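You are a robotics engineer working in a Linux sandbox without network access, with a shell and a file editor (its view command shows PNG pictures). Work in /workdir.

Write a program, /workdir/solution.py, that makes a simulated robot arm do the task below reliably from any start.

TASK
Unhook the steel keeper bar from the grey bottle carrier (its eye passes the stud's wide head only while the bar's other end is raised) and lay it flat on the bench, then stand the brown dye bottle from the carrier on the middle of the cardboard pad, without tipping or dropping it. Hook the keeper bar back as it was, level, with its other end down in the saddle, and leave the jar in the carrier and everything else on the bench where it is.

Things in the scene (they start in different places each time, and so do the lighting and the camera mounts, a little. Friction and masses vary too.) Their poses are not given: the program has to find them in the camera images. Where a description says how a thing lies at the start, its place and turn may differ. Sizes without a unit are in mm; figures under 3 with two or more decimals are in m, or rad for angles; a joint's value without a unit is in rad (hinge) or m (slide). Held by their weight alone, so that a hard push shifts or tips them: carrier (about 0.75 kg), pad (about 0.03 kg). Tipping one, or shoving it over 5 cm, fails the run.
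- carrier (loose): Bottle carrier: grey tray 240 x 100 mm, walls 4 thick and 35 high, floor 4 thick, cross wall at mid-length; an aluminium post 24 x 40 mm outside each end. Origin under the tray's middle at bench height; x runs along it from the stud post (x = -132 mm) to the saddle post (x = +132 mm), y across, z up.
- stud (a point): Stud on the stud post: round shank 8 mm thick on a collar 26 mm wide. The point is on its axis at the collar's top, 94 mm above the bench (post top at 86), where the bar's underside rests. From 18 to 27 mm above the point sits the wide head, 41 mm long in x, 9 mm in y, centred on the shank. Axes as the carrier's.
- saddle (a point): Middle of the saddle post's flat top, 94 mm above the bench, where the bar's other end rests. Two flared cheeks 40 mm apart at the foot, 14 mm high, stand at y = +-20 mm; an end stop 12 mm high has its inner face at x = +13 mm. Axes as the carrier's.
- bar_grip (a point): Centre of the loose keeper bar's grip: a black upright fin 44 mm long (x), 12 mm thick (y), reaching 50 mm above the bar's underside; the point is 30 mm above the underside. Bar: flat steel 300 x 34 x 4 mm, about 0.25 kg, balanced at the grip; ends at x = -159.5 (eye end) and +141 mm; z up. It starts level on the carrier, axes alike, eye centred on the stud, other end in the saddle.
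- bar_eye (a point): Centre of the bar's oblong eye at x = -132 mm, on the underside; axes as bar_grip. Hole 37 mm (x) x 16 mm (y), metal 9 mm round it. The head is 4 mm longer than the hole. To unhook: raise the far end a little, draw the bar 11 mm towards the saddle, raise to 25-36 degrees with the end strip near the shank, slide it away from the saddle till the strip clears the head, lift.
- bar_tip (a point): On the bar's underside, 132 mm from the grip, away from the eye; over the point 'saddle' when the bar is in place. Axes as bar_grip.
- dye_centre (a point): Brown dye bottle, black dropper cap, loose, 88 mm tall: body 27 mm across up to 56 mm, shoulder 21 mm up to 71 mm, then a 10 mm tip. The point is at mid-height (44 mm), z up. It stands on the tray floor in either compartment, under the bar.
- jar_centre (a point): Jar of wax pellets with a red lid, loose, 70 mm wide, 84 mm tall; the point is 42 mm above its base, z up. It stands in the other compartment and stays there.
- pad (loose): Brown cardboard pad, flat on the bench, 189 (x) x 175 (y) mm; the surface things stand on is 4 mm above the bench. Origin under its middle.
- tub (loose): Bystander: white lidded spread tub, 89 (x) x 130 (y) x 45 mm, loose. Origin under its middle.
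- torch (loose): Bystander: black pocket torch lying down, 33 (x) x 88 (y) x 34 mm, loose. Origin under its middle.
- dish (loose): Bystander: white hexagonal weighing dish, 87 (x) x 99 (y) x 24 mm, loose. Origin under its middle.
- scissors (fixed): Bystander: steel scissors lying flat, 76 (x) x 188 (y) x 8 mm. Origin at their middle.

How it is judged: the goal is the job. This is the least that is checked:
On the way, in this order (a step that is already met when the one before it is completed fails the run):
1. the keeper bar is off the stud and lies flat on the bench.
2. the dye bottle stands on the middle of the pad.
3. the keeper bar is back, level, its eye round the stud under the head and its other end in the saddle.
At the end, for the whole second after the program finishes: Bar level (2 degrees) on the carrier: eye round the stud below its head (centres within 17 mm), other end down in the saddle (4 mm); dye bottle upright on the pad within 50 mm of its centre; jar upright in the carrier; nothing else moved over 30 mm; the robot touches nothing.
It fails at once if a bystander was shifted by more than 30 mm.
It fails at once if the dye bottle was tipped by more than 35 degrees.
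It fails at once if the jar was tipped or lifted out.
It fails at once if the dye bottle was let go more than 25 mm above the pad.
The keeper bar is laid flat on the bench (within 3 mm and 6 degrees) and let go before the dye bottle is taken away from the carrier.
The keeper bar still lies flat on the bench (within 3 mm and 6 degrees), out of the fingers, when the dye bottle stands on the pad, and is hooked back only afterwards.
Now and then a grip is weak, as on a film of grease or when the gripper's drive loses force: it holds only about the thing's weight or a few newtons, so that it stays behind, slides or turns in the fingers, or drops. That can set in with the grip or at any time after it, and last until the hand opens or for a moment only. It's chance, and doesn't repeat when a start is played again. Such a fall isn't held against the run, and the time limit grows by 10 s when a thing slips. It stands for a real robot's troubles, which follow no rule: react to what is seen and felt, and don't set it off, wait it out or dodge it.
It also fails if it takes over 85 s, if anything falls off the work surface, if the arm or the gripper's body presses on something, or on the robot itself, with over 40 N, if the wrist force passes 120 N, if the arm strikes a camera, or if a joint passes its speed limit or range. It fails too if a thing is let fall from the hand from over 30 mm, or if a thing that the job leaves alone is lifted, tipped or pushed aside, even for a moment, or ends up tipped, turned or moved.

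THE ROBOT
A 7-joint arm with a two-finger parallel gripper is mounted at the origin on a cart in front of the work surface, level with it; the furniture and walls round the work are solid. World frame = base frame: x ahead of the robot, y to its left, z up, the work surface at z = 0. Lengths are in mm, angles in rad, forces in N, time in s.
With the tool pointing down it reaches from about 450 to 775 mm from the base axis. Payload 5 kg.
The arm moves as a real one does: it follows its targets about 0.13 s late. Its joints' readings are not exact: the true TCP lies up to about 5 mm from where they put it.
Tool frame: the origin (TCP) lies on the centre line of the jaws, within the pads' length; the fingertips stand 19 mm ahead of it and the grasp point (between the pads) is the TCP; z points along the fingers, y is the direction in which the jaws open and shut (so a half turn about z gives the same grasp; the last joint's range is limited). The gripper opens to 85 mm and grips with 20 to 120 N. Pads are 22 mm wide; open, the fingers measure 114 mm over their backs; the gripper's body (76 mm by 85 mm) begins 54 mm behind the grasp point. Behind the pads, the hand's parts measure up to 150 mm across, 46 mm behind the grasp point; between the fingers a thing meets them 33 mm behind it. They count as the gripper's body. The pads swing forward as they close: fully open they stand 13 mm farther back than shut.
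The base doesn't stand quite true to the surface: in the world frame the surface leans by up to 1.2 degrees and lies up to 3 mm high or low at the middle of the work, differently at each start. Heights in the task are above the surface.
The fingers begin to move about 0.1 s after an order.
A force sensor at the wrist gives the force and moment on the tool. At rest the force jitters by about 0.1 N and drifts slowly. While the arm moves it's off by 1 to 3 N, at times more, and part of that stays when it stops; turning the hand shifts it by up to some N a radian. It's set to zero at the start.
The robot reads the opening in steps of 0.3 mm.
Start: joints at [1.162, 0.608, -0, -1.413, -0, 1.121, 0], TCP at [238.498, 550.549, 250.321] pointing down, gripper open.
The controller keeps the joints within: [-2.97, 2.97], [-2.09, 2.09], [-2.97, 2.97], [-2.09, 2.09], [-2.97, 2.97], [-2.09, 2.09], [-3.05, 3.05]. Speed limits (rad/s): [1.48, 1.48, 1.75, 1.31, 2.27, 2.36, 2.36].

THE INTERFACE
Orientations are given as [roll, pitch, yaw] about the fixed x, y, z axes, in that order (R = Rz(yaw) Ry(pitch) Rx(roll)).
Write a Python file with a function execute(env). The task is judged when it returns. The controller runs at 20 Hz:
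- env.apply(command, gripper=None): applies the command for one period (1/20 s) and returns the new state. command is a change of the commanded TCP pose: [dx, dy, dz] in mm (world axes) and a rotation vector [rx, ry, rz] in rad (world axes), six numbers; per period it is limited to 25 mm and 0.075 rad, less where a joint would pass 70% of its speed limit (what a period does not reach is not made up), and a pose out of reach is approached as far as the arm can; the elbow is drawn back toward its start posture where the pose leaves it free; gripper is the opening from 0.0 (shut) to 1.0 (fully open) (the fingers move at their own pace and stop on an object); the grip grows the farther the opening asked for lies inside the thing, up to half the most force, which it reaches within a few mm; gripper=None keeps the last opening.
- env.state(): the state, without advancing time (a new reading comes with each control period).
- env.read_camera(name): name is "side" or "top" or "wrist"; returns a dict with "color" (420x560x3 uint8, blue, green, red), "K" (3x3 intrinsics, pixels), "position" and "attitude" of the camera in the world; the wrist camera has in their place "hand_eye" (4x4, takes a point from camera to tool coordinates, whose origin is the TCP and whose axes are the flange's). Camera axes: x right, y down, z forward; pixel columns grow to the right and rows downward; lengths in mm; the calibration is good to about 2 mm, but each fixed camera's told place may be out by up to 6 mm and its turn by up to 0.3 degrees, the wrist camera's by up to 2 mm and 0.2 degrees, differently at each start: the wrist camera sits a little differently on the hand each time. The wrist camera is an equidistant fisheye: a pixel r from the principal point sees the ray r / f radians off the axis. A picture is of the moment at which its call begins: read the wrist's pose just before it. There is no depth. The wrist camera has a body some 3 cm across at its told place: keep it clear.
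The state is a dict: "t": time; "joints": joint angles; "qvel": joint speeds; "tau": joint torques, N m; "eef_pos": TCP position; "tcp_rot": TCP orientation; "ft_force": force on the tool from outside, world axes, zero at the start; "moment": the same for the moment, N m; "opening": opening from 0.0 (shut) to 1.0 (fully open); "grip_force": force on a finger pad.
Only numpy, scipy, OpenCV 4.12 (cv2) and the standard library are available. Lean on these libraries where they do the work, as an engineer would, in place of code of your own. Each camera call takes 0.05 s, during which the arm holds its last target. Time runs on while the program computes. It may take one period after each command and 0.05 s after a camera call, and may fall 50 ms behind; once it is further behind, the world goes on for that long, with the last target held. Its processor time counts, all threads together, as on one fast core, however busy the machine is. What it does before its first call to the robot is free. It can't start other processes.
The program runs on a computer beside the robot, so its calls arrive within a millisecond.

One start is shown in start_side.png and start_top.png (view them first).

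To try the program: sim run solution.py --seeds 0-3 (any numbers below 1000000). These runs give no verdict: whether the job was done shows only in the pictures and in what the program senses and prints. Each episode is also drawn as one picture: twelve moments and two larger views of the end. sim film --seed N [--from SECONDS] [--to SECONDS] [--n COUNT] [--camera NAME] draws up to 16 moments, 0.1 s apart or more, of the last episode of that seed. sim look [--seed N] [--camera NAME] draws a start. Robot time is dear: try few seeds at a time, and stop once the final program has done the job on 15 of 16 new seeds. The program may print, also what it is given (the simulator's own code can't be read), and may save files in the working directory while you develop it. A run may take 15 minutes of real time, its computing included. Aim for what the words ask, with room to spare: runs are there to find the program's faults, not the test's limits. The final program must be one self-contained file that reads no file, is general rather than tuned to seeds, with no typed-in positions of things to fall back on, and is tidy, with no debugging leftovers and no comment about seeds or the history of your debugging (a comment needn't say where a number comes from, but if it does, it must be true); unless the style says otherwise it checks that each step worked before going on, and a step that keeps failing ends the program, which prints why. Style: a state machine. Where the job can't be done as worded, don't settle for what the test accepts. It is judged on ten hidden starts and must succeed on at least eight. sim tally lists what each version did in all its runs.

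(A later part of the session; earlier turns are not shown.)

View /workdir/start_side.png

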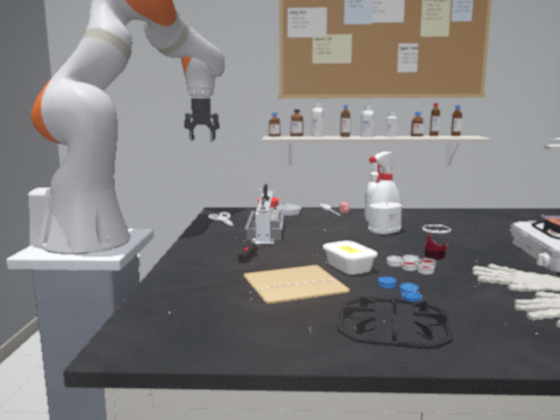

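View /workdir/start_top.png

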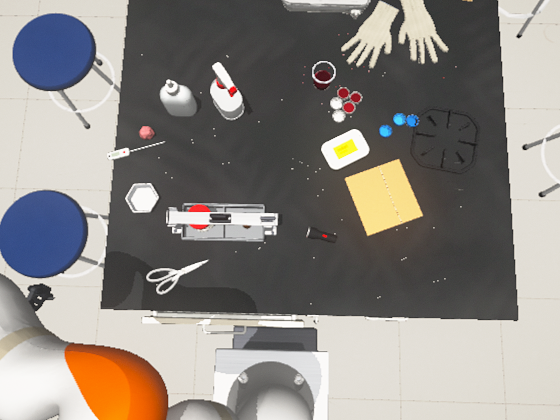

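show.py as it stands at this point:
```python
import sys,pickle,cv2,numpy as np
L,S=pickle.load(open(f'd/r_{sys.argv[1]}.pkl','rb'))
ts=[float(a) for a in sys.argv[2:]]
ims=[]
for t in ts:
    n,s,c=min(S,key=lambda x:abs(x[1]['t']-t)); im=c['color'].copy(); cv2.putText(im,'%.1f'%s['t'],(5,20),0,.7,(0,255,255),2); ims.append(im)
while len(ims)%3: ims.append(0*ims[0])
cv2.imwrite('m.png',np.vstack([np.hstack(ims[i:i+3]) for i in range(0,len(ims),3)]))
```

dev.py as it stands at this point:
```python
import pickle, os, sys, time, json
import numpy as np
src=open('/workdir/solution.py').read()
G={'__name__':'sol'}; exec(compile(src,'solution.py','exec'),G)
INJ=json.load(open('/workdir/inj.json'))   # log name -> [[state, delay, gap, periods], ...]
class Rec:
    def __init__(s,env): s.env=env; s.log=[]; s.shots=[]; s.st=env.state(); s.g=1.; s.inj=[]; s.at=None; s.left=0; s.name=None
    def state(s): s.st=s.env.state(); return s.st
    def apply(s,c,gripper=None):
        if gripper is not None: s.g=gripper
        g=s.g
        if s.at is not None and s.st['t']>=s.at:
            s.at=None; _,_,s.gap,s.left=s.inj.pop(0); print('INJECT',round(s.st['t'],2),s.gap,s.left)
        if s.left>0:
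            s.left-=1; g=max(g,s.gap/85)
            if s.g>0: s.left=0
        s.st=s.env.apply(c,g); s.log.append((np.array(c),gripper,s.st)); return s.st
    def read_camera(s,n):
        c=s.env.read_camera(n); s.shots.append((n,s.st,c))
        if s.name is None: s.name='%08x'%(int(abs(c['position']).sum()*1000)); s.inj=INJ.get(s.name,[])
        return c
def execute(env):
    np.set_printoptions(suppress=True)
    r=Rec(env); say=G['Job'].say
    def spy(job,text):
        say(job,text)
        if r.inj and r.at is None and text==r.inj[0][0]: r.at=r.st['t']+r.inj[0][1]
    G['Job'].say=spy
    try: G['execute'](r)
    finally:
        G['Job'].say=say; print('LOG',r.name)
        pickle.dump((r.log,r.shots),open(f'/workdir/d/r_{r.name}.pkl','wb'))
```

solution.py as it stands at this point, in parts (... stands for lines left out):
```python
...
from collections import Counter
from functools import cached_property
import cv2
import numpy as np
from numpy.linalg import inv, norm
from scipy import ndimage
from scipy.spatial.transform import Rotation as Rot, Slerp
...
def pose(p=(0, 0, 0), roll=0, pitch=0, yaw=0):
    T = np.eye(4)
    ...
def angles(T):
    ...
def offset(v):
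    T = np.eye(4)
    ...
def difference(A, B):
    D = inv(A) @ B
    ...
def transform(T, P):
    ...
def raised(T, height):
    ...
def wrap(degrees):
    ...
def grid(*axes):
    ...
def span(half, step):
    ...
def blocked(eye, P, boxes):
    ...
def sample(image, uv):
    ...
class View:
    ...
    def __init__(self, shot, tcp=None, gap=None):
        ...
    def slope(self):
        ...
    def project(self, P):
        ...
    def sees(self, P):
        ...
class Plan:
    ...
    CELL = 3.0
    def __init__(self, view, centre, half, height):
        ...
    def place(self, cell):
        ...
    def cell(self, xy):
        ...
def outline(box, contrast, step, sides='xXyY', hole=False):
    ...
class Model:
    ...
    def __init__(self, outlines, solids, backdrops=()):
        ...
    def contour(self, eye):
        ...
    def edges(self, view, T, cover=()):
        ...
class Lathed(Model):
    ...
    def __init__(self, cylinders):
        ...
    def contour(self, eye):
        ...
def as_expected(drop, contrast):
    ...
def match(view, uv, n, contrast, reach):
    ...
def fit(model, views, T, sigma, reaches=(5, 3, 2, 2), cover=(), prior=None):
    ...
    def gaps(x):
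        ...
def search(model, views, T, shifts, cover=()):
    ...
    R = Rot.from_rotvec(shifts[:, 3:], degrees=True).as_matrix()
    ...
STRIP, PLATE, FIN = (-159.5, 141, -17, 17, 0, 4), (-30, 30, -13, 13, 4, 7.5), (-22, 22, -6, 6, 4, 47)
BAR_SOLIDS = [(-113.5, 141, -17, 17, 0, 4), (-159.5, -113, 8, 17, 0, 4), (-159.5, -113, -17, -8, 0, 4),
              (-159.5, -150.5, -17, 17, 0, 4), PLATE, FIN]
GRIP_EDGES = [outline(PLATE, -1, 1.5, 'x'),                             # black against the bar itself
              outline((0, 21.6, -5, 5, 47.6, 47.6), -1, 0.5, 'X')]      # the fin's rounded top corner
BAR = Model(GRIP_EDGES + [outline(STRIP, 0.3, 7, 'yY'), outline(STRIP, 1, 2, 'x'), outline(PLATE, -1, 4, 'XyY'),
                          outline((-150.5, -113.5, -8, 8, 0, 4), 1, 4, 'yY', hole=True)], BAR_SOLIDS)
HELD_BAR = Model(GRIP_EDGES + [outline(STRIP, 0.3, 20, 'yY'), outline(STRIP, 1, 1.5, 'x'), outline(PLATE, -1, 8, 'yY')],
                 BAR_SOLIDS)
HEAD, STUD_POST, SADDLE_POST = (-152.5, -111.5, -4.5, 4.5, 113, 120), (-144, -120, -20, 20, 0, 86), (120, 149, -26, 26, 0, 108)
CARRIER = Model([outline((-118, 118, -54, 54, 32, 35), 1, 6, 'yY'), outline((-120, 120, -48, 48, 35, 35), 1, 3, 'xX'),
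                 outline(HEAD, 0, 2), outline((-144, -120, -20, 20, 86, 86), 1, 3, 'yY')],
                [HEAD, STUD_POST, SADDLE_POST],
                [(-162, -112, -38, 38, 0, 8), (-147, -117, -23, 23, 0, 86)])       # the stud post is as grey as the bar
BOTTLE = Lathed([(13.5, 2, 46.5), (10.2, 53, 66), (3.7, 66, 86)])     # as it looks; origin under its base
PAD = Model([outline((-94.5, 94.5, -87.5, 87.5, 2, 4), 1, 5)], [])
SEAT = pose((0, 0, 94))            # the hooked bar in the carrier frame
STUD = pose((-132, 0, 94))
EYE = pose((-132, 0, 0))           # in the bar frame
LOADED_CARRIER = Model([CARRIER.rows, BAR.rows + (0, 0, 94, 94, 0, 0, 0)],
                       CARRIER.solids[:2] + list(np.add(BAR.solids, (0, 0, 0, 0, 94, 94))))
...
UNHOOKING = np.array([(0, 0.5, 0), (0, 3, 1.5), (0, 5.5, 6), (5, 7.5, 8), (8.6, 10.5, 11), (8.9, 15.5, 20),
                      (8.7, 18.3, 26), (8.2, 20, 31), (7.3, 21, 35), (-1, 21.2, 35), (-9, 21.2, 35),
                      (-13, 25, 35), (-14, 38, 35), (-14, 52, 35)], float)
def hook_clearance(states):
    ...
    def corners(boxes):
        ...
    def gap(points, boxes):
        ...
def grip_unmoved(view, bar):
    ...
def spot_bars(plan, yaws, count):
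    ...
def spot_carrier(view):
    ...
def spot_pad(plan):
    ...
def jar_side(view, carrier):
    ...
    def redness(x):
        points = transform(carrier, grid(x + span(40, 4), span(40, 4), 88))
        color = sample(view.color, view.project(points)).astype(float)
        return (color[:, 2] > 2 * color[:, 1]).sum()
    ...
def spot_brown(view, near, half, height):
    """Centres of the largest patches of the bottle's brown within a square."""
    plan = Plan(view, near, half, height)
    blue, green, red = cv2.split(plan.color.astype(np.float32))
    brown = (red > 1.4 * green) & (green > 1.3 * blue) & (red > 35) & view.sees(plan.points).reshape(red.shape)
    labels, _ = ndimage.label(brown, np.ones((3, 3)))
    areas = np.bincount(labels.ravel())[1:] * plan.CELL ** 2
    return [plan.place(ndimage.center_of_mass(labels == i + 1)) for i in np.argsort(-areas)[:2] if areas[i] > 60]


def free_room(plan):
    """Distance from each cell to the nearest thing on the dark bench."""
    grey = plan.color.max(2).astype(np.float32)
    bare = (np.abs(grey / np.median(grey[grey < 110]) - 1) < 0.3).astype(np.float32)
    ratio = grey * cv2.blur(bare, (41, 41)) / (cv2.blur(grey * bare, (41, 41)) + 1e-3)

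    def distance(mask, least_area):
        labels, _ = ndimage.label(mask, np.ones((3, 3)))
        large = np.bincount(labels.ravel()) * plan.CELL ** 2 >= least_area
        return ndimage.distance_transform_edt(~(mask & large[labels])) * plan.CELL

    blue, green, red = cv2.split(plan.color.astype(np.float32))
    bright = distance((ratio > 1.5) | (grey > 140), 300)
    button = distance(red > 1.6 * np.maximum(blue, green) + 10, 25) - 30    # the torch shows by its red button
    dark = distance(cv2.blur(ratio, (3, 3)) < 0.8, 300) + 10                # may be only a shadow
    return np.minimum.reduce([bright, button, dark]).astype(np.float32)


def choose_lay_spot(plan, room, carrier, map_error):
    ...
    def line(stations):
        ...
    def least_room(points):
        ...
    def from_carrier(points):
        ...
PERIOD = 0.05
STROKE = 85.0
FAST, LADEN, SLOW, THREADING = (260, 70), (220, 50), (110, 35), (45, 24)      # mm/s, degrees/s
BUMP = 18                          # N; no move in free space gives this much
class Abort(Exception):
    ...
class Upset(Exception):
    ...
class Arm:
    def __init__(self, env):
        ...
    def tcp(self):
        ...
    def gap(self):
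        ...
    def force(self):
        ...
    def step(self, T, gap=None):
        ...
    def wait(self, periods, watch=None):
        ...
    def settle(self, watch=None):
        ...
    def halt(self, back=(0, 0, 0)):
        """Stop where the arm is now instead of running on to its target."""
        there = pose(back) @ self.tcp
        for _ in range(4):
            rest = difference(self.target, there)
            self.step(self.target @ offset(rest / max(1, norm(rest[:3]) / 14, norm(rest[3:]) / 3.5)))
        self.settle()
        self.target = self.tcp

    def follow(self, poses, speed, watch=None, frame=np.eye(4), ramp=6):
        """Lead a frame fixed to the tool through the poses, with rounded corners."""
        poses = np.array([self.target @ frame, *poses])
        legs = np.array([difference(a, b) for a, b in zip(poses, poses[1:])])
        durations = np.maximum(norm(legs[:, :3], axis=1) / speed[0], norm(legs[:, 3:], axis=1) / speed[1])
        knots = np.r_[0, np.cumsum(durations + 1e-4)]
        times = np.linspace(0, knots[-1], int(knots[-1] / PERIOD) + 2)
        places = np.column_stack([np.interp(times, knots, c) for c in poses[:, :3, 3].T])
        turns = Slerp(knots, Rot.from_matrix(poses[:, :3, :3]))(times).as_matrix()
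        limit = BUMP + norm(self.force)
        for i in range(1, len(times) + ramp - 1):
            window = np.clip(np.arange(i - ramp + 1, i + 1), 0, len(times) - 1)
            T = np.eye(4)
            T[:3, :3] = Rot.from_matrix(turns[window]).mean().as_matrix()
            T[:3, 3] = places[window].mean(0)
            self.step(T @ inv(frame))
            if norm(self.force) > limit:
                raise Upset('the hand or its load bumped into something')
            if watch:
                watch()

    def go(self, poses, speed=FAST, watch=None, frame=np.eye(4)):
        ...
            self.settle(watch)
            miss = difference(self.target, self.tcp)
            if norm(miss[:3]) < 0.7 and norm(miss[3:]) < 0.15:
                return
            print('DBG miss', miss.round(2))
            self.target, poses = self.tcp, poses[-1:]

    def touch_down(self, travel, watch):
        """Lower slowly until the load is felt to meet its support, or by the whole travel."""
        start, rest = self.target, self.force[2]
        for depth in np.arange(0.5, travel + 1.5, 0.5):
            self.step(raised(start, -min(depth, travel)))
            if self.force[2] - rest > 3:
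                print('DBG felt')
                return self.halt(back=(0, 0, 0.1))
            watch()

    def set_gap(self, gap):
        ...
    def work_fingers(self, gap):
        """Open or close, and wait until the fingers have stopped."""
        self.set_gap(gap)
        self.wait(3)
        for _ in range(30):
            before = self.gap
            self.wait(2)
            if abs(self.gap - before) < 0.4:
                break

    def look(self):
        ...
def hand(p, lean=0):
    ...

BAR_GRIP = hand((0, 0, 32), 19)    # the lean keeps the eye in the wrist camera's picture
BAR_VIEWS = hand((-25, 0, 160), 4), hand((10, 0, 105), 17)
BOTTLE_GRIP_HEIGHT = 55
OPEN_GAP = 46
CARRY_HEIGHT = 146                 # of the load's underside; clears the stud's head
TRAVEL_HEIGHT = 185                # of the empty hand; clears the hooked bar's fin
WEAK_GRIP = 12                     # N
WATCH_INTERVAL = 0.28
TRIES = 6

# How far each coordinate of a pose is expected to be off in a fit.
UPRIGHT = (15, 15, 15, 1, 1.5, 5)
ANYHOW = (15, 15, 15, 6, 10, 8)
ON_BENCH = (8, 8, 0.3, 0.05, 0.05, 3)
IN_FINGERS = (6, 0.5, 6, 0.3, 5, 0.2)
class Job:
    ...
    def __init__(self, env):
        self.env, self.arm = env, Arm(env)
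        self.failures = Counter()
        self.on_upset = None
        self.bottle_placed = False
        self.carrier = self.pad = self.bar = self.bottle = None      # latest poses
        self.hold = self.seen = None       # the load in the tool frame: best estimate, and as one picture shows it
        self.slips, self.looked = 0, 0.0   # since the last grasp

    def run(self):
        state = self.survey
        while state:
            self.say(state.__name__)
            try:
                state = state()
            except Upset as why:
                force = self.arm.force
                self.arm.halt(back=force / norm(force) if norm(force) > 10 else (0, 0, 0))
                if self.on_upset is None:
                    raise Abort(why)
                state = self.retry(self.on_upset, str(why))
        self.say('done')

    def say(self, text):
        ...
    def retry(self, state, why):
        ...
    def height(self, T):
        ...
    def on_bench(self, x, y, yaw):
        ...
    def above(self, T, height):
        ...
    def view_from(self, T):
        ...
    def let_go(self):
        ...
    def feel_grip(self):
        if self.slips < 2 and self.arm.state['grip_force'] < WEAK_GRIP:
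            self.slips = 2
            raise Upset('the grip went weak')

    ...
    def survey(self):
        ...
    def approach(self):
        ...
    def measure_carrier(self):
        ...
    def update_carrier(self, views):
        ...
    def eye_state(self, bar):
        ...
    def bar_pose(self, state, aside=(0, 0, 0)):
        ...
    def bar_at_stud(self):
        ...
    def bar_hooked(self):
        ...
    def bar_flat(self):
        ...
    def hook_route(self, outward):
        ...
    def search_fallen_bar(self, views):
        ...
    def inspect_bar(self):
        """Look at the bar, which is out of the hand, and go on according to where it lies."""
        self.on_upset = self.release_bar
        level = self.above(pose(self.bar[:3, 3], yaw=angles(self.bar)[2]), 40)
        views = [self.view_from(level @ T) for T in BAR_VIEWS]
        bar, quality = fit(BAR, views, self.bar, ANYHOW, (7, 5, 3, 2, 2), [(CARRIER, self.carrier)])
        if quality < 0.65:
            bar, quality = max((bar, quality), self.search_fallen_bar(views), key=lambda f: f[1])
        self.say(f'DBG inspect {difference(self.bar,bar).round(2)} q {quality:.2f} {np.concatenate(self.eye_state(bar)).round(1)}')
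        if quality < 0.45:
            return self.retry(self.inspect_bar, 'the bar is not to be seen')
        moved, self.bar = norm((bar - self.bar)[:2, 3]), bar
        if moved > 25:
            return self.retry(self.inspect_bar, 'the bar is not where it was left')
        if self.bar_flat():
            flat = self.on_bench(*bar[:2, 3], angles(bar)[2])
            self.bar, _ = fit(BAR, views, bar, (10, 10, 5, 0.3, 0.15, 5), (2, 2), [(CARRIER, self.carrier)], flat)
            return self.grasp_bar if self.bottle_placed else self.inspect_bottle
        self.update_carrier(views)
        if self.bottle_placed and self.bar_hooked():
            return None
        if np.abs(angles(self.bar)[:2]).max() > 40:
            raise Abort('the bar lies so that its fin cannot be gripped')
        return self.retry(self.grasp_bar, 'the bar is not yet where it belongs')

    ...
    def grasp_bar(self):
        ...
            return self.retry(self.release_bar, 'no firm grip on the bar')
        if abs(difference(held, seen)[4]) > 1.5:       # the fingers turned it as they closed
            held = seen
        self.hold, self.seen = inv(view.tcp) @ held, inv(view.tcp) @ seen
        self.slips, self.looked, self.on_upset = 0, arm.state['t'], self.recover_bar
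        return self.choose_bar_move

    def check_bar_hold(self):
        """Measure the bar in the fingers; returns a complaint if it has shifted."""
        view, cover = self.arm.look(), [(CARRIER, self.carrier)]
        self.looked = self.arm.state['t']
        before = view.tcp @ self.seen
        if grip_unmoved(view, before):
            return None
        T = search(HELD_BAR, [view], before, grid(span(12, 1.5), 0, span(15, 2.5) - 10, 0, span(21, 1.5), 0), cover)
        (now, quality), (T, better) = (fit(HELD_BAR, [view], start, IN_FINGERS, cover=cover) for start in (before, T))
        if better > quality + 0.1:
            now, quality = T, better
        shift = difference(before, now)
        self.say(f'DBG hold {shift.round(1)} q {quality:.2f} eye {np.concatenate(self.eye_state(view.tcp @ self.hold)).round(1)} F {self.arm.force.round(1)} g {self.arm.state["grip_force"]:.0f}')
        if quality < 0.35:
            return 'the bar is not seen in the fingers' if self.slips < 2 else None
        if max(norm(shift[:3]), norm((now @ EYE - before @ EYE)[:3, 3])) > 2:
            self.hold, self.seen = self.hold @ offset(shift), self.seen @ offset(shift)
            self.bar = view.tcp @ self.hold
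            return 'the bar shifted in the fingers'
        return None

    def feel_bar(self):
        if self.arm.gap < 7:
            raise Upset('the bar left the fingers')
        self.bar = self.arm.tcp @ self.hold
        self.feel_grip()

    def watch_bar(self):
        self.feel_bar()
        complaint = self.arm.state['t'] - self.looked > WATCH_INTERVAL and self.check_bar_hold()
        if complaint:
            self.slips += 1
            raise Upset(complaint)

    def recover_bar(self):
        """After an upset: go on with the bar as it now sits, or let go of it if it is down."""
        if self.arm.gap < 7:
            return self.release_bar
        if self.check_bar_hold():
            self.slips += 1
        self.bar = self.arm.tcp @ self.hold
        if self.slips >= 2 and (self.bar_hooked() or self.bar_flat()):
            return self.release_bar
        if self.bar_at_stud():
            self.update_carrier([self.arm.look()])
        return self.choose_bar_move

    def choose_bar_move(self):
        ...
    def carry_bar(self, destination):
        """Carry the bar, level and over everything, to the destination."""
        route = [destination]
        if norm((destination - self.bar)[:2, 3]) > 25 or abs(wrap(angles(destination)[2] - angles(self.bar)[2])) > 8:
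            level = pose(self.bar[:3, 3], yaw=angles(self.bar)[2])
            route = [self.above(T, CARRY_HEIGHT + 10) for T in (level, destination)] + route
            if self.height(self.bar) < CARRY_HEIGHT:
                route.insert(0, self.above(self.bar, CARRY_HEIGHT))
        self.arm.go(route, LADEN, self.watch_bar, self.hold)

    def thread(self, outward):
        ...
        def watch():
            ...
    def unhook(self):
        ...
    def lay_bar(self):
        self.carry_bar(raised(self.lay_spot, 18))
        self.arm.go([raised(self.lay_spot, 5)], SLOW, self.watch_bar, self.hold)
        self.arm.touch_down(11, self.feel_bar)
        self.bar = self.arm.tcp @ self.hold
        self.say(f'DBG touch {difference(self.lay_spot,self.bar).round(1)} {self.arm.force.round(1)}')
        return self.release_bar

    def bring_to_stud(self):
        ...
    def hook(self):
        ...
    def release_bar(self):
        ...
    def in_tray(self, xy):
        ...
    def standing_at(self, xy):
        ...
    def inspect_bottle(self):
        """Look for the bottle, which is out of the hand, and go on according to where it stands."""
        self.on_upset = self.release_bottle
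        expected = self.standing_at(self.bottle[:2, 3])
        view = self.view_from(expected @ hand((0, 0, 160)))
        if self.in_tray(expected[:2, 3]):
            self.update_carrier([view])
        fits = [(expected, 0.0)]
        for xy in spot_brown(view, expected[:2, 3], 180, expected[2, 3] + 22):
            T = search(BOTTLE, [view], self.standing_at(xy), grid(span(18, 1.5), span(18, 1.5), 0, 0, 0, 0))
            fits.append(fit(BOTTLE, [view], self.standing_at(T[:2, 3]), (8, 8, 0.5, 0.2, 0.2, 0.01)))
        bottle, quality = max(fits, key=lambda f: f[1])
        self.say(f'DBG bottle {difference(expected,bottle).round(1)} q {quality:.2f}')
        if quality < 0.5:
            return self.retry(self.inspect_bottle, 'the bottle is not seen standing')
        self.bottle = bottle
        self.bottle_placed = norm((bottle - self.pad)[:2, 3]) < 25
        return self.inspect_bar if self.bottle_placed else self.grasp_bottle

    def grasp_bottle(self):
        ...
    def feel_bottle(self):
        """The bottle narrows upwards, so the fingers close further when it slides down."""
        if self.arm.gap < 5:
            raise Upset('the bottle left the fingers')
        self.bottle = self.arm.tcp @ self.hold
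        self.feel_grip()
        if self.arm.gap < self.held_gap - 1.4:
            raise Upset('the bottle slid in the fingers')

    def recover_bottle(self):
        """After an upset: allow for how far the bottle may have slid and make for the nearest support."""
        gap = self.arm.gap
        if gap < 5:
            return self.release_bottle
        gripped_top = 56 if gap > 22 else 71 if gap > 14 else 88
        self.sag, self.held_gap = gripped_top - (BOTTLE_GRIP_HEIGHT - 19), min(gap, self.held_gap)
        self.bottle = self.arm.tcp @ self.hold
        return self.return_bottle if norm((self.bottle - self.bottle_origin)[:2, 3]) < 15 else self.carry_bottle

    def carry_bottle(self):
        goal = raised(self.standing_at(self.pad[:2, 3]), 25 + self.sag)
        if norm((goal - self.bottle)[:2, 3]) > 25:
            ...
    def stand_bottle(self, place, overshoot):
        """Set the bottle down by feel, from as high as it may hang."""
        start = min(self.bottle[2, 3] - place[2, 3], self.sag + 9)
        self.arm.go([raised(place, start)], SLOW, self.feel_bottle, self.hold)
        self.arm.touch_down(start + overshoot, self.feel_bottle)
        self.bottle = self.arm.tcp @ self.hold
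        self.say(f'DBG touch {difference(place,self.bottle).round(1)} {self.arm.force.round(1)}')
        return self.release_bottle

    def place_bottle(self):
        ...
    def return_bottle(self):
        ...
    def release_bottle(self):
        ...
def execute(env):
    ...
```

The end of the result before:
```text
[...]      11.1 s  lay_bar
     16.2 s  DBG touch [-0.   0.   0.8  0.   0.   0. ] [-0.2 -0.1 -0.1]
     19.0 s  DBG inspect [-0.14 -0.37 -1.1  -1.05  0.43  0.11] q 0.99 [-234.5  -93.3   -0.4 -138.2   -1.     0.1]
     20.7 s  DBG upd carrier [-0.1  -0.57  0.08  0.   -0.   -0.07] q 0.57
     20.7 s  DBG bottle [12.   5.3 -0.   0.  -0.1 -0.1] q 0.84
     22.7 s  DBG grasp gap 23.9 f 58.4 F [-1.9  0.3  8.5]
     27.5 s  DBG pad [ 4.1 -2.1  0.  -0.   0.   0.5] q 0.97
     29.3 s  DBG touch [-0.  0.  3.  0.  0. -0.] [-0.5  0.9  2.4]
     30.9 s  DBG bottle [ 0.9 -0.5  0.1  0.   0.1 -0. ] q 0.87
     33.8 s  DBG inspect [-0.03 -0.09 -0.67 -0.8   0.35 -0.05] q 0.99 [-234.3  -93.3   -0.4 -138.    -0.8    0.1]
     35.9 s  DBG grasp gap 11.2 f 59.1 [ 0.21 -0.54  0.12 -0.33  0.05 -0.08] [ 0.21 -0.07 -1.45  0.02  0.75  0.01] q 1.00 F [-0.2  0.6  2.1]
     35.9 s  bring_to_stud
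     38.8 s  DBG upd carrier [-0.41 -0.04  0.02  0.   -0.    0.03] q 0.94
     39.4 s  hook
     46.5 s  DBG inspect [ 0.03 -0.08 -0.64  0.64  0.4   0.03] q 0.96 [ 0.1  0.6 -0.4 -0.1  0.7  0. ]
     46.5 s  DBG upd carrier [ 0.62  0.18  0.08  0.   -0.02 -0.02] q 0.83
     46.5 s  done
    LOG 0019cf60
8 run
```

```bash
cd /workdir; python3 show.py 001a4126 4.5 18.8 20.4; python3 -c "
import pickle,numpy as np,cv2
def d(n,a,b):
  L,S=pickle.load(open(f'd/r_{n}.pkl','rb')); print(n)
  for c,g,s in L:
    if a<s['t']<b: print(round(s['t'],2),s['eef_pos'].round(1),s['ft_force'].round(1),round(s['opening']*85,1),round(s['grip_force'],1))
d('001a6d73',22.6,24.4); d('0019f4c9',35.2,36.1); d('0019f4c9',41.9,42.8); d('001a16a1',37.9,38.7); d('0019f4c9',15.7,16.3)
L,S=pickle.load(open('d/r_001a4126.pkl','rb')); im=S[-1][2]['color']; cv2.imwrite('m2.png',cv2.resize(im[150:290,200:340],None,fx=6,fy=6)); print(im[190:240:4,262])
"
```

View /workdir/m.png

```text
001a6d73
22.62 [580.6 242.8  63.1] [-1.3 -1.8  8.1] 24.2 58.4
22.68 [580.6 242.8  63.1] [ 0.5 -1.1  1.2] 24.2 59.3
22.73 [580.5 242.7  63.3] [ 0.5 -0.8 -0.8] 24.5 48.3
22.77 [580.5 242.7  64.2] [ 0.4 -0.9 -0.6] 26.3 7.5
22.82 [580.5 242.7  65.6] [ 0.5 -1.1  1.1] 26.6 0.5
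22.88 [580.8 242.9  66. ] [-2.5 -2.2 19.6] 23.9 57.8
22.93 [580.9 243.   65.8] [-5.8 -3.8 35.9] 23.9 58.6
22.98 [581.  243.2  65.7] [-7.5 -4.3 42.7] 23.9 59.3
23.02 [581.1 243.2  65.7] [-8.3 -4.5 45.5] 23.9 59.6
23.07 [581.1 243.3  65.7] [-8.8 -4.8 46.5] 23.9 59.8
23.12 [581.1 243.3  65.7] [-9.  -4.7 47.1] 23.9 59.8
23.18 [581.1 243.3  65.7] [-8.9 -4.7 47.1] 23.9 59.8
23.23 [581.1 243.3  65.7] [-8.7 -4.6 47. ] 23.9 59.8
23.27 [581.1 243.2  65.7] [-8.3 -4.6 46.4] 23.9 59.8
23.32 [581.  243.2  65.7] [-8.  -4.1 45.9] 23.9 59.7
23.38 [581.  243.1  65.7] [-7.7 -3.9 45.9] 23.9 59.6
23.43 [580.9 243.   65.7] [-7.  -3.7 45.3] 23.9 59.6
23.48 [580.9 243.   65.7] [-6.7 -3.4 44.8] 23.9 59.5
23.52 [580.9 242.9  65.7] [-6.2 -3.1 44.4] 23.9 59.5
23.57 [580.9 242.9  65.7] [-6.1 -3.2 44.4] 23.9 59.4
23.62 [580.9 242.9  65.7] [-6.  -3.1 44.8] 23.9 59.5
23.68 [580.9 242.9  65.6] [-7.3 -3.5 51.1] 23.9 60.2
23.73 [581.  243.   65.5] [-8.9 -4.1 57.8] 23.9 60.9
23.77 [581.  243.1  65.6] [-8.5 -4.  51.7] 23.9 60.3
23.82 [581.  243.1  65.6] [-8.  -3.8 47.8] 23.9 59.8
23.88 [581.  243.   65.7] [-7.8 -3.9 46.2] 23.9 59.7
23.93 [581.  243.   65.7] [-7.5 -3.9 45.5] 23.9 59.6
23.98 [581.  243.   65.7] [-7.6 -3.7 45.2] 23.9 59.6
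24.02 [581.  243.   65.7] [-7.6 -4.1 45. ] 23.9 59.6
24.07 [581.  243.   65.7] [-7.6 -3.8 45.1] 23.9 59.6
24.12 [581.  243.   65.7] [-7.6 -3.9 45. ] 23.9 59.6
24.18 [580.7 242.7  65. ] [ 0.5 -1.6  0.1] 29.9 0.0
24.23 [580.4 242.5  64.4] [ 0.3 -1.4 -0.3] 37.2 0.0
24.27 [580.3 242.4  64.2] [ 0.4 -1.7  0.1] 44.6 0.0
24.32 [580.3 242.4  64.2] [ 0.7 -1.3 -0.1] 45.8 0.0
24.38 [580.3 242.4  64.2] [ 0.5 -1.4 -0.2] 46.1 0.0
0019f4c9
35.24 [399.9 134.4  35.2] [-1.6 -0.2  5.9] 11.2 58.6
35.29 [399.9 134.3  35.2] [-1.8 -0.2  5.8] 11.2 58.6
35.39 [399.9 134.4  35.3] [-0.8 -0.6 -2.7] 11.5 26.5
35.44 [399.8 134.4  35.8] [-0.9 -0.8 -2.2] 11.8 15.7
35.49 [399.7 134.3  37.5] [-0.7 -0.8 -2.7] 11.8 14.6
35.54 [399.7 134.3  40.7] [-0.9 -0.7 -2.6] 11.8 13.3
35.59 [399.7 134.3  45.6] [-0.8 -0.4 -3. ] 11.8 11.0
35.64 [399.8 134.3  51.6] [-1.3 -0.5  4.8] 11.8 8.8
35.69 [400.2 134.5  52.9] [-1.2 -0.2  4.1] 11.8 8.5
35.74 [400.1 134.5  50.3] [-0.6 -0.3  0.5] 11.8 12.9
35.79 [399.9 134.4  47.9] [-0.4 -0.1  0.2] 11.8 14.3
35.84 [399.8 134.4  46.6] [-0.2 -0.3  1.1] 11.8 15.1
35.89 [399.8 134.4  46. ] [ 0.  -0.7  1.4] 11.8 15.4
35.94 [399.8 134.4  45.7] [-0.3 -0.3  1.3] 11.8 15.6
36.04 [399.8 134.4  45.5] [-0.6 -0.3  1.5] 11.8 15.7
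36.09 [399.8 134.4  45.5] [-0.5 -0.4  1.6] 11.8 15.8
0019f4c9
41.94 [400.8 134.3 135.2] [-1.2  0.  -3.2] 11.2 58.3
41.99 [400.9 134.3 145.5] [-1.  -0.7 -3.3] 11.2 58.3
42.09 [401.7 134.2 163.3] [-1.   0.3 -1.3] 11.2 58.3
42.14 [402.5 133.8 169.8] [-1.3  0.5 -2.8] 11.2 58.3
42.19 [404.6 132.8 176.9] [-1.8  0.5 -1.8] 11.2 58.3
42.24 [408.1 131.2 184.1] [-2.1  0.4 -1.4] 11.2 58.3
42.29 [413.1 128.8 190.8] [-2.5  0.9 -2.1] 11.2 58.3
42.39 [424.5 122.7 200.7] [-0.9  0.3 -1.2] 11.2 58.3
42.44 [429.7 120.  203.8] [-2.3  1.8 -2.3] 11.5 29.7
42.49 [436.5 116.6 207.2] [-2.   0.2 -2.2] 11.8 19.7
42.54 [444.5 112.4 210.9] [-1.2 -0.1 -2.3] 11.2 63.4
42.59 [453.  107.9 214.7] [ 0.4 -0.6 -3.3] 11.2 63.5
42.69 [467.9  99.6 221.3] [ 5.7 -6.6  0.2] 11.2 63.5
42.74 [468.   99.  221.3] [ 3.7 -6.1  0.8] 11.2 63.5
42.79 [463.  101.8 218.9] [-1.3  0.9 -2.6] 11.2 63.5
001a16a1
37.92 [431.4 -13.5 187. ] [-0.3  1.8 -2.3] 11.2 58.4
38.02 [442.1 -12.4 195.8] [ 0.8  2.4 -1.9] 11.2 58.4
38.08 [447.1 -11.7 198.5] [-0.8  2.4 -2.3] 11.2 58.4
38.12 [453.8 -10.8 201.2] [ 0.4  2.  -2.4] 11.2 58.3
38.17 [461.7  -9.8 204.1] [ 1.7  1.3 -3.9] 11.2 58.3
38.23 [470.1  -8.9 207.1] [ 0.6  1.2 -3.8] 11.2 58.3
38.33 [485.2  -7.4 212.2] [ 1.2  1.9 -1.8] 11.5 43.2
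38.38 [491.1  -6.6 214.2] [ 0.1  1.9 -1.8] 11.8 18.9
38.42 [498.3  -5.6 216.5] [ 0.8  2.8 -4. ] 11.2 63.5
38.48 [506.5  -4.6 219.2] [ 0.2  2.1 -2.6] 11.2 63.6
38.52 [515.2  -3.5 222. ] [ 1.8  2.7 -3.7] 11.2 63.6
38.62 [530.1  -2.1 226.8] [7.3 0.5 0.4] 11.2 63.6
38.67 [529.8  -2.5 226.5] [ 5.4  0.4 -0.9] 11.2 63.6
0019f4c9
15.74 [398.8 134.5  36.8] [-0.8 -0.4 -2.3] 11.2 58.4
15.79 [398.8 134.5  36.3] [-0.4 -0.3 -2.1] 11.2 58.4
15.84 [398.8 134.5  35.8] [-0.9  0.1 -2. ] 11.2 58.4
15.89 [398.8 134.5  35.3] [-0.9  0.1 -1.9] 11.2 58.4
15.94 [398.8 134.5  35.1] [-7.1  4.4 39.9] 11.2 64.3
15.99 [398.8 134.5  35. ] [-10.    5.4  57.1] 11.2 66.7
16.04 [398.8 134.5  35.1] [-6.9  1.8 30.3] 11.2 63.3
16.09 [398.8 134.5  35.2] [-4.3  0.2 15.1] 11.2 60.9
16.14 [398.8 134.5  35.2] [-3.1  0.   8.8] 11.2 60.0
16.19 [398.8 134.5  35.2] [-2.4  0.1  6.1] 11.2 59.6
16.24 [398.8 134.5  35.2] [-2.1 -0.3  5.3] 11.2 59.4
16.29 [398.8 134.5  35.2] [-2.1  0.   4.8] 11.2 59.3
[[ 75  91 113]
 [ 76  98 137]
 [ 71  73  71]
 [ 68  70  71]
 [ 79  78  78]
 [ 68  67  66]
 [ 68  69  69]
 [ 65  65  65]
 [ 64  63  65]
 [ 69  72  70]
 [149 149 147]
 [194 196 198]
 [198 198 200]]
```

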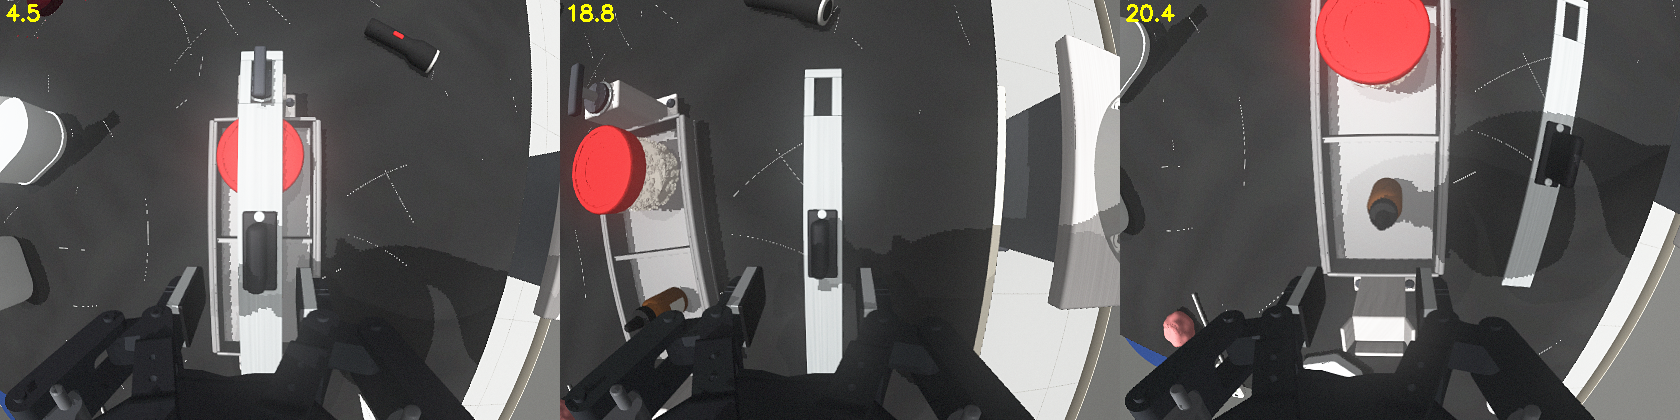

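```bash
cd /workdir; python3 - <<'E'
s=open('solution.py').read()
def rep(a,b,n=1):
    global s
    assert a in s,a
    s=s.replace(a,b)
rep("return (color[:, 2] > 2 * color[:, 1]).sum()","return (color[:, 2] - color[:, 1]).clip(0).sum()")
rep("""    brown = (red > 1.4 * green) & (green > 1.3 * blue) & (red > 35) & view.sees(plan.points).reshape(red.shape)
""","""    hue = (green - blue) / (red - blue + 1e-3)         # differences, since glare adds to all three colours
    brown = (red - blue > 25) & (hue > 0.22) & (hue < 0.52) & view.sees(plan.points).reshape(red.shape)
""")
rep("np.argsort(-areas)[:2] if","np.argsort(-areas)[:3] if")
rep("distance(red > 1.6 * np.maximum(blue, green) + 10, 25)","distance(red - np.maximum(blue, green) > 50, 25)")
a=s.index("    def halt("); b=s.index("    def follow(")
s=s[:a]+'''    def halt(self, pressing):
        """Stop short of the target, which runs ahead of the arm, and ease off any contact."""
        there = self.tcp @ offset(difference(self.tcp, self.target) * (0 if pressing else 0.45))
        for _ in range(3):
            rest = difference(self.target, there)
            self.step(self.target @ offset(rest / max(1, norm(rest[:3]) / 12, norm(rest[3:]) / 3.5)))
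        for _ in range(20):
            push = norm(self.force)
            if push < 7 and np.abs(self.state['qvel']).max() < 0.012:
                break
            self.step(pose(self.force / push * 0.25) @ self.target if push > 7 else self.target)
        self.settle()
        self.target = self.tcp

'''+s[b:]
rep("""        self.settle()
        self.target = self.tcp
""","""        self.wait(2)
        self.target = self.tcp
""")
rep("def touch_down(self, travel, watch):","def touch_down(self, travel, speed, watch):")
rep("np.arange(0.5, travel + 1.5, 0.5):","np.arange(0, travel + 0.15 * speed, speed * PERIOD):")
rep("return self.halt(back=(0, 0, 0.1))","return self.halt(pressing=True)")
rep("""                force = self.arm.force
                self.arm.halt(back=force / norm(force) if norm(force) > 10 else (0, 0, 0))
""","""                self.arm.halt(pressing=norm(self.arm.force) > 9)
""")
rep("WEAK_GRIP = 12 ","WEAK_GRIP = 30 ")
rep("""        if self.slips < 2 and self.arm.state['grip_force'] < WEAK_GRIP:
            self.slips = 2
""","""        self.weak_for = self.weak_for + 1 if self.arm.state['grip_force'] < WEAK_GRIP else 0
        if self.slips < 2 and self.weak_for > 3:
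            self.slips = 2
""")
rep("self.slips, self.looked = 0, 0.0   # since the last grasp","self.slips = 0                     # since the last grasp; from two on the grip is not trusted\n        self.weak_for = 0                  # periods\n        self.looked = 0.0")
rep("def check_bar_hold(self):","def check_bar_hold(self, tolerance):")
rep("[:3, 3])) > 2:","[:3, 3])) > tolerance:")
rep("def watch_bar(self):","def watch_bar(self, tolerance=2):")
rep("and self.check_bar_hold()\n","and self.check_bar_hold(tolerance)\n")
rep("""        if self.check_bar_hold():
            self.slips += 1
""","""        self.check_bar_hold(1)
""")
rep("self.arm.go(route, LADEN, self.watch_bar, self.hold)","""if self.bar_flat():
            self.arm.follow([raised(self.bar, 10)], THREADING, self.watch_bar, self.hold, ramp=2)
        self.arm.go(route, LADEN, lambda: self.watch_bar(12), self.hold)
        self.check_bar_hold(1.5)""")
rep("""        self.arm.go([raised(self.lay_spot, 5)], SLOW, self.watch_bar, self.hold)
        self.arm.touch_down(11, self.feel_bar)""","""        self.arm.go([raised(self.lay_spot, 4)], THREADING, self.feel_bar, self.hold)
        self.arm.touch_down(8, 6, self.feel_bar)""")
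rep("self.arm.touch_down(start + overshoot, self.feel_bottle)","self.arm.touch_down(start + overshoot, 10, self.feel_bottle)")
rep("""        self.feel_grip()
        if self.arm.gap < self.held_gap""","""        self.feel_grip()
        if self.weak_for:
            self.allow_for_sag()
        if self.arm.gap < self.held_gap""")
rep('''    def recover_bottle(self):
        """After an upset: allow for how far the bottle may have slid and make for the nearest support."""
        gap = self.arm.gap
        if gap < 5:
            return self.release_bottle
        gripped_top = 56 if gap > 22 else 71 if gap > 14 else 88
        self.sag, self.held_gap = gripped_top - (BOTTLE_GRIP_HEIGHT - 19), min(gap, self.held_gap)
''','''    def allow_for_sag(self):
        """The bottle may have slid until the fingertips are at the top of the part they hold."""
        part_top = 56 if self.arm.gap > 22 else 71 if self.arm.gap > 14 else 88
        self.sag = max(self.sag, part_top - (BOTTLE_GRIP_HEIGHT - 19))

    def recover_bottle(self):
        """After an upset: make for the nearest support."""
        if self.arm.gap < 5:
            return self.release_bottle
        self.allow_for_sag()
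        self.held_gap = min(self.arm.gap, self.held_gap)
''')
rep("""        fits = [(expected, 0.0)]
        for xy in spot_brown(view, expected[:2, 3], 180, expected[2, 3] + 22):
            T = search(BOTTLE, [view], self.standing_at(xy), grid(span(18, 1.5), span(18, 1.5), 0, 0, 0, 0))
""","""        fits = []
        for xy in [expected[:2, 3]] + spot_brown(view, expected[:2, 3], 180, expected[2, 3] + 22):
            T = search(BOTTLE, [view], self.standing_at(xy), grid(span(24, 1.5), span(24, 1.5), 0, 0, 0, 0))
""")
open('solution.py','w').write(s)
E
cat > inj.json <<'E'
{"001a5eda":[["unhook",2.0,17,14]],"001a889d":[["unhook",3.3,17,14]],"001a1531":[["lay_bar",1.0,17,14]],"001a42dc":[["lay_bar",2.0,17,14]]}
E
sim run dev.py --seeds 1-4 > o.txt; grep -vE "DBG felt|printed:" o.txt
```

```text
seed 1: ran (58.97 s, 0.77 s of it while the program computed)
  peaks (forces smoothed over 0.04 s; joint_speed as a share of its limit): {'wrist_N': 19.63, 'joint_speed': 0.51}
      0.0 s  survey
      0.0 s  approach
      3.4 s  measure_carrier
      4.6 s  DBG carrier [569.6  29.8   0.7] [  0.75  -0.35 110.84] q 0.89 [-4.9 -4.8  0.7  0.7 -0.3  0.1]
      4.6 s  grasp_bar
      6.8 s  DBG grasp gap 11.2 f 58.9 [ 0.   -1.75 -0.08  0.08  0.01  0.05] [ 0.15 -0.05 -1.26  0.02  0.61 -0.01] q 1.00 F [-1.5  1.5  2.9]
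      6.8 s  choose_bar_move
      6.8 s  unhook
    INJECT 8.78 17 14
      9.7 s  the grip went weak
      9.7 s  recover_bar
      9.7 s  DBG hold [-0.7 -0.4  1.5  0.  -1.7  0.1] q 0.12 eye [ 8.6 18.2 26.3  0.   0.  -0. ] F [-1.3  1.3  0. ] g 0
      9.7 s  DBG upd carrier [-0.6   0.1   0.22 -0.   -0.    0.01] q 0.87
      9.7 s  choose_bar_move
      9.7 s  hook
     10.2 s  the bar left the fingers
     10.2 s  recover_bar
     10.2 s  release_bar
     11.3 s  inspect_bar
     13.3 s  DBG inspect [-38.42   2.23 -68.84  -1.07  27.33  -0.4 ] q 0.96 [-8.4  0.1 -1.1  3.6 -0.9 -0.6]
     13.3 s  DBG upd carrier [ 0.21 -0.28  0.    0.   -0.   -0.01] q 0.80
     13.3 s  the bar is not yet where it belongs
     13.3 s  grasp_bar
     16.6 s  DBG grasp gap 11.2 f 59.9 [ 0.17 -1.78  0.03 -0.07 -0.01 -0.08] [-0.13  0.05  1.2  -0.   -0.56  0.03] q 1.00 F [-2.5  1.7  3.8]
     16.6 s  choose_bar_move
     16.6 s  unhook
     21.2 s  choose_bar_move
     21.2 s  lay_bar
     27.4 s  DBG touch [-0.1 -0.  -0.4 -0.   0.   0. ] [-1.5  1.   0.4]
     27.4 s  release_bar
     28.4 s  inspect_bar
     30.3 s  DBG inspect [-0.36 -0.17 -0.45 -1.69  0.38  0.09] q 0.98 [  70.8  -94.1   -0.4 -173.9   -1.7    8.1]
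     30.3 s  inspect_bottle
     32.0 s  DBG upd carrier [-0.2   0.02  0.08  0.   -0.   -0.07] q 0.51
     32.0 s  DBG bottle [ 1.3 -7.7  0.1 -0.  -0.  -0.1] q 0.84
     32.0 s  grasp_bottle
     34.1 s  DBG grasp gap 23.9 f 58.5 F [-2.3  0.9  7. ]
     34.5 s  carry_bottle
     37.3 s  place_bottle
     37.3 s  DBG pad [ 2.8 -2.7 -1.8  0.   0.   0.3] q 0.86
     39.1 s  DBG touch [ 0.1  0.1  3.7 -0.   0.  -0. ] [-1.   1.4  0.3]
     39.1 s  release_bottle
     40.0 s  inspect_bottle
     40.7 s  DBG bottle [ 1.1 -0.6  0.2  0.1  0.1 -0. ] q 0.79
     40.7 s  inspect_bar
     44.1 s  DBG inspect [ 0.01 -0.16 -0.49 -1.48  0.3  -0.06] q 0.98 [  71.2  -94.1   -0.4 -174.    -1.6    8.1]
     44.1 s  grasp_bar
     46.2 s  DBG grasp gap 11.2 f 59.2 [-0.02 -1.75 -0.05 -0.16  0.01  0.  ] [ 0.09 -0.06 -0.85  0.02  0.4  -0.02] q 1.00 F [-2.   0.9  2. ]
     46.2 s  choose_bar_move
     46.2 s  bring_to_stud
     49.6 s  DBG upd carrier [-0.27  0.57  0.12 -0.01 -0.   -0.01] q 0.88
     50.3 s  hook
     54.7 s  release_bar
     55.7 s  inspect_bar
     57.5 s  DBG inspect [-0.02  0.11 -1.54 -1.91  0.52  0.03] q 0.93 [ 0.1  0.1 -0.5  0.2 -1.9  0. ]
     57.5 s  DBG upd carrier [ 0.5  -0.64 -0.05  0.03 -0.01  0.14] q 0.83
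     57.5 s  done
    LOG 001a5eda
seed 2: ran (31.07 s, 3.77 s of it while the program computed)
  peaks (forces smoothed over 0.04 s; joint_speed as a share of its limit): {'wrist_N': 4.32, 'joint_speed': 0.46}
      0.0 s  survey
      0.0 s  approach
      3.4 s  measure_carrier
      4.6 s  DBG carrier [528.7 -13.4  -0.4] [ 0.14 -1.03 71.41] q 0.90 [ 2.9  4.3 -0.4  0.1 -1.   0.3]
      4.6 s  grasp_bar
      6.8 s  DBG grasp gap 11.2 f 58.7 [-0.07 -0.11 -0.   -0.06  0.02 -0.12] [ 0.1  -0.06 -1.    0.    0.51  0.01] q 1.00 F [-0.9  0.5  4.3]
      6.8 s  choose_bar_move
      6.8 s  unhook
    INJECT 10.09 17 14
     10.4 s  DBG hold [ 1.5  0.2  2.5  0.  -1.4 -0.1] q 0.14 eye [-12.6  26.9  35.    0.    0.   -0. ] F [-0.9 -0.1  0. ] g 0
     11.7 s  the bar is not seen in the fingers
     11.7 s  recover_bar
     11.7 s  release_bar
     12.7 s  inspect_bar
     15.2 s  DBG inspect [ 112.28   36.32 -207.56   17.05   13.57   27.07] q 0.26 [201.3 -51.8  21.7 -26.8   2.4  31. ]
     15.2 s  the bar is not to be seen
     15.2 s  inspect_bar
     18.1 s  DBG inspect [ 115.91   46.72 -227.38    4.82   39.11   31.89] q 0.32 [208.5  -3.2  -6.1 -21.1  -3.3  31.1]
     18.1 s  the bar is not to be seen
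     18.1 s  inspect_bar
     20.8 s  DBG inspect [ 7.73 -0.33 12.3  -3.39 -1.04  1.47] q 0.17 [-12.   39.6  36.   -3.7  -4.5   1.8]
     20.8 s  the bar is not to be seen
     20.8 s  inspect_bar
     23.4 s  DBG inspect [11.82  0.25 19.41 -5.16 -2.85  1.25] q 0.24 [-10.2  44.4  37.8  -2.9  -6.2   1.7]
     23.4 s  the bar is not to be seen
     23.4 s  inspect_bar
     26.4 s  DBG inspect [ 109.14   37.96 -198.29   27.36    9.94   29.52] q 0.23 [202.7 -57.8  27.3 -29.5   9.4  35.1]
     26.4 s  the bar is not to be seen
     26.4 s  inspect_bar
     29.1 s  DBG inspect [ 115.53   29.55 -294.27   21.59    3.54   34.56] q 0.30 [ 273.8 -140.2   31.   -44.9   -0.9   41.2]
     29.1 s  the bar is not to be seen
    Stopped: the bar is not to be seen
    LOG 001a889d
seed 3: ran (36.4 s, 3.65 s of it while the program computed)
  peaks (forces smoothed over 0.04 s; joint_speed as a share of its limit): {'wrist_N': 5.17, 'joint_speed': 0.54}
      0.0 s  survey
      0.0 s  approach
      3.5 s  measure_carrier
      4.8 s  DBG carrier [524.9 -23.   -1.2] [-1.4  -0.37 93.99] q 0.91 [ 7.5 -4.6 -1.2 -1.4 -0.4  0.2]
      4.8 s  grasp_bar
      6.9 s  DBG grasp gap 11.2 f 58.5 [ 0.01 -0.34 -0.07  0.12  0.01 -0.06] [ 0.13 -0.05 -1.2   0.02  0.57 -0.02] q 0.92 F [-0.4 -0.2  3.3]
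      6.9 s  choose_bar_move
      6.9 s  unhook
     11.3 s  choose_bar_move
     11.3 s  lay_bar
    INJECT 12.3 17 14
     12.6 s  DBG hold [ 0.8 -0.3 -2.   0.  -1.9  0. ] q 0.18 eye [-22.4 117.    0.  -26.7   1.2   0.8] F [-1.1 -0.9  0.1] g 0
     13.9 s  the bar is not seen in the fingers
     13.9 s  recover_bar
     13.9 s  release_bar
     14.9 s  inspect_bar
     17.2 s  DBG inspect [ 266.22   72.35 -170.89    4.38   27.24   21.95] q 0.26 [267.4   3.7 -25.1   2.4  11.4  26. ]
     17.2 s  the bar is not to be seen
     17.2 s  inspect_bar
     19.8 s  DBG inspect [ 216.36   29.48 -118.      5.31   26.07    5.35] q 0.27 [207.7  56.7 -25.5  -7.2   8.3   8.4]
     19.8 s  the bar is not to be seen
     19.8 s  inspect_bar
     22.3 s  DBG inspect [ 278.22   67.1  -163.74   -1.13   20.68   23.44] q 0.40 [274.8  -0.4 -19.8  -3.8   4.4  25.5]
     22.3 s  the bar is not to be seen
     22.3 s  inspect_bar
     25.3 s  DBG inspect [ 273.94   65.85 -165.84    4.67   23.71   20.46] q 0.50 [270.5   1.7 -21.8  -1.2  10.5  23.9]
     25.3 s  the bar is not where it was left
     25.3 s  inspect_bar
     29.2 s  DBG inspect [-1.68  0.46 -3.42  2.32 11.96 -2.38] q 0.18 [279.6  24.1 -34.    3.8  12.8  23.9]
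     29.2 s  the bar is not to be seen
     29.2 s  inspect_bar
     32.2 s  DBG inspect [-0.77 -0.89 -2.51  3.13  9.45 -2.27] q 0.18 [278.1  19.5 -31.5   2.3  13.5  23.6]
     32.2 s  the bar is not to be seen
     32.2 s  inspect_bar
     34.6 s  DBG inspect [203.34 164.43 -15.6   -5.84 -15.36 -19.36] q 0.18 [363.1 -91.1  -7.9 271.4  -1.    2.6]
     34.6 s  the bar is not to be seen
    Stopped: the bar is not to be seen
    LOG 001a1531
seed 4: ran (31.3 s, 3.55 s of it while the program computed)
  peaks (forces smoothed over 0.04 s; joint_speed as a share of its limit): {'wrist_N': 5.01, 'joint_speed': 0.47}
      0.0 s  survey
      0.0 s  approach
      3.2 s  measure_carrier
      4.5 s  DBG carrier [601.2 163.3   1.6] [ 0.57  0.07 71.04] q 0.89 [ 4.2 -4.1  1.6  0.6  0.1  0.4]
      4.5 s  grasp_bar
      6.6 s  DBG grasp gap 11.2 f 58.8 [-0.43 -0.35  0.15 -0.03  0.06 -0.04] [ 0.03 -0.04 -0.47  0.01  0.32 -0.  ] q 1.00 F [1.1 1.2 2.1]
      6.6 s  choose_bar_move
      6.6 s  unhook
     11.0 s  choose_bar_move
     11.0 s  lay_bar
    INJECT 13.02 17 14
     13.2 s  DBG hold [  0.6   0.4 -37.1  -0.   -0.5  -0.1] q 1.00 eye [ 79.7  67.3   0.  110.2  -0.1  14.2] F [0.9 2.3 0.1] g 0
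     14.5 s  the bar shifted in the fingers
     14.5 s  recover_bar
     14.5 s  release_bar
     15.6 s  inspect_bar
     17.3 s  DBG inspect [ 283.92  -36.69 -102.44   22.24  -23.01   20.8 ] q 0.33 [ 392.4 -128.6   26.6  115.4   18.6   31.1]
     17.3 s  the bar is not to be seen
     17.3 s  inspect_bar
     19.7 s  DBG inspect [261.62 -22.08 -79.14   5.73 -27.72  13.02] q 0.35 [ 364.6 -109.7   28.6  132.9    2.5   26.7]
     19.7 s  the bar is not to be seen
     19.7 s  inspect_bar
     22.1 s  DBG inspect [249.12 -26.22 -62.79   6.15 -30.6   11.27] q 0.30 [354.6 -99.1  31.5 130.9   3.2  24.8]
     22.1 s  the bar is not to be seen
     22.1 s  inspect_bar
     24.5 s  DBG inspect [260.78 -17.59 -79.66   6.21 -27.22  15.13] q 0.36 [ 364.4 -109.3   28.2  133.     2.5   28.9]
     24.5 s  the bar is not to be seen
     24.5 s  inspect_bar
     26.9 s  DBG inspect [ 282.17  -36.3  -100.62   22.77  -22.74   20.91] q 0.33 [ 390.5 -126.5   26.5  115.2   19.1   31.1]
     26.9 s  the bar is not to be seen
     26.9 s  inspect_bar
     29.4 s  DBG inspect [257.99 -66.53 -86.5   -1.62  13.99   0.02] q 0.31 [350.7 -23.  -13.4 110.4  -1.7  13.8]
     29.4 s  the bar is not to be seen
    Stopped: the bar is not to be seen
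    LOG 001a42dc
seed 1 drawn, picture: /workdir/pics/film_45_1.png
seed 2 drawn, picture: /workdir/pics/film_45_2.png
seed 3 drawn, picture: /workdir/pics/film_45_3.png
seed 4 drawn, picture: /workdir/pics/film_45_4.png
4 run
```

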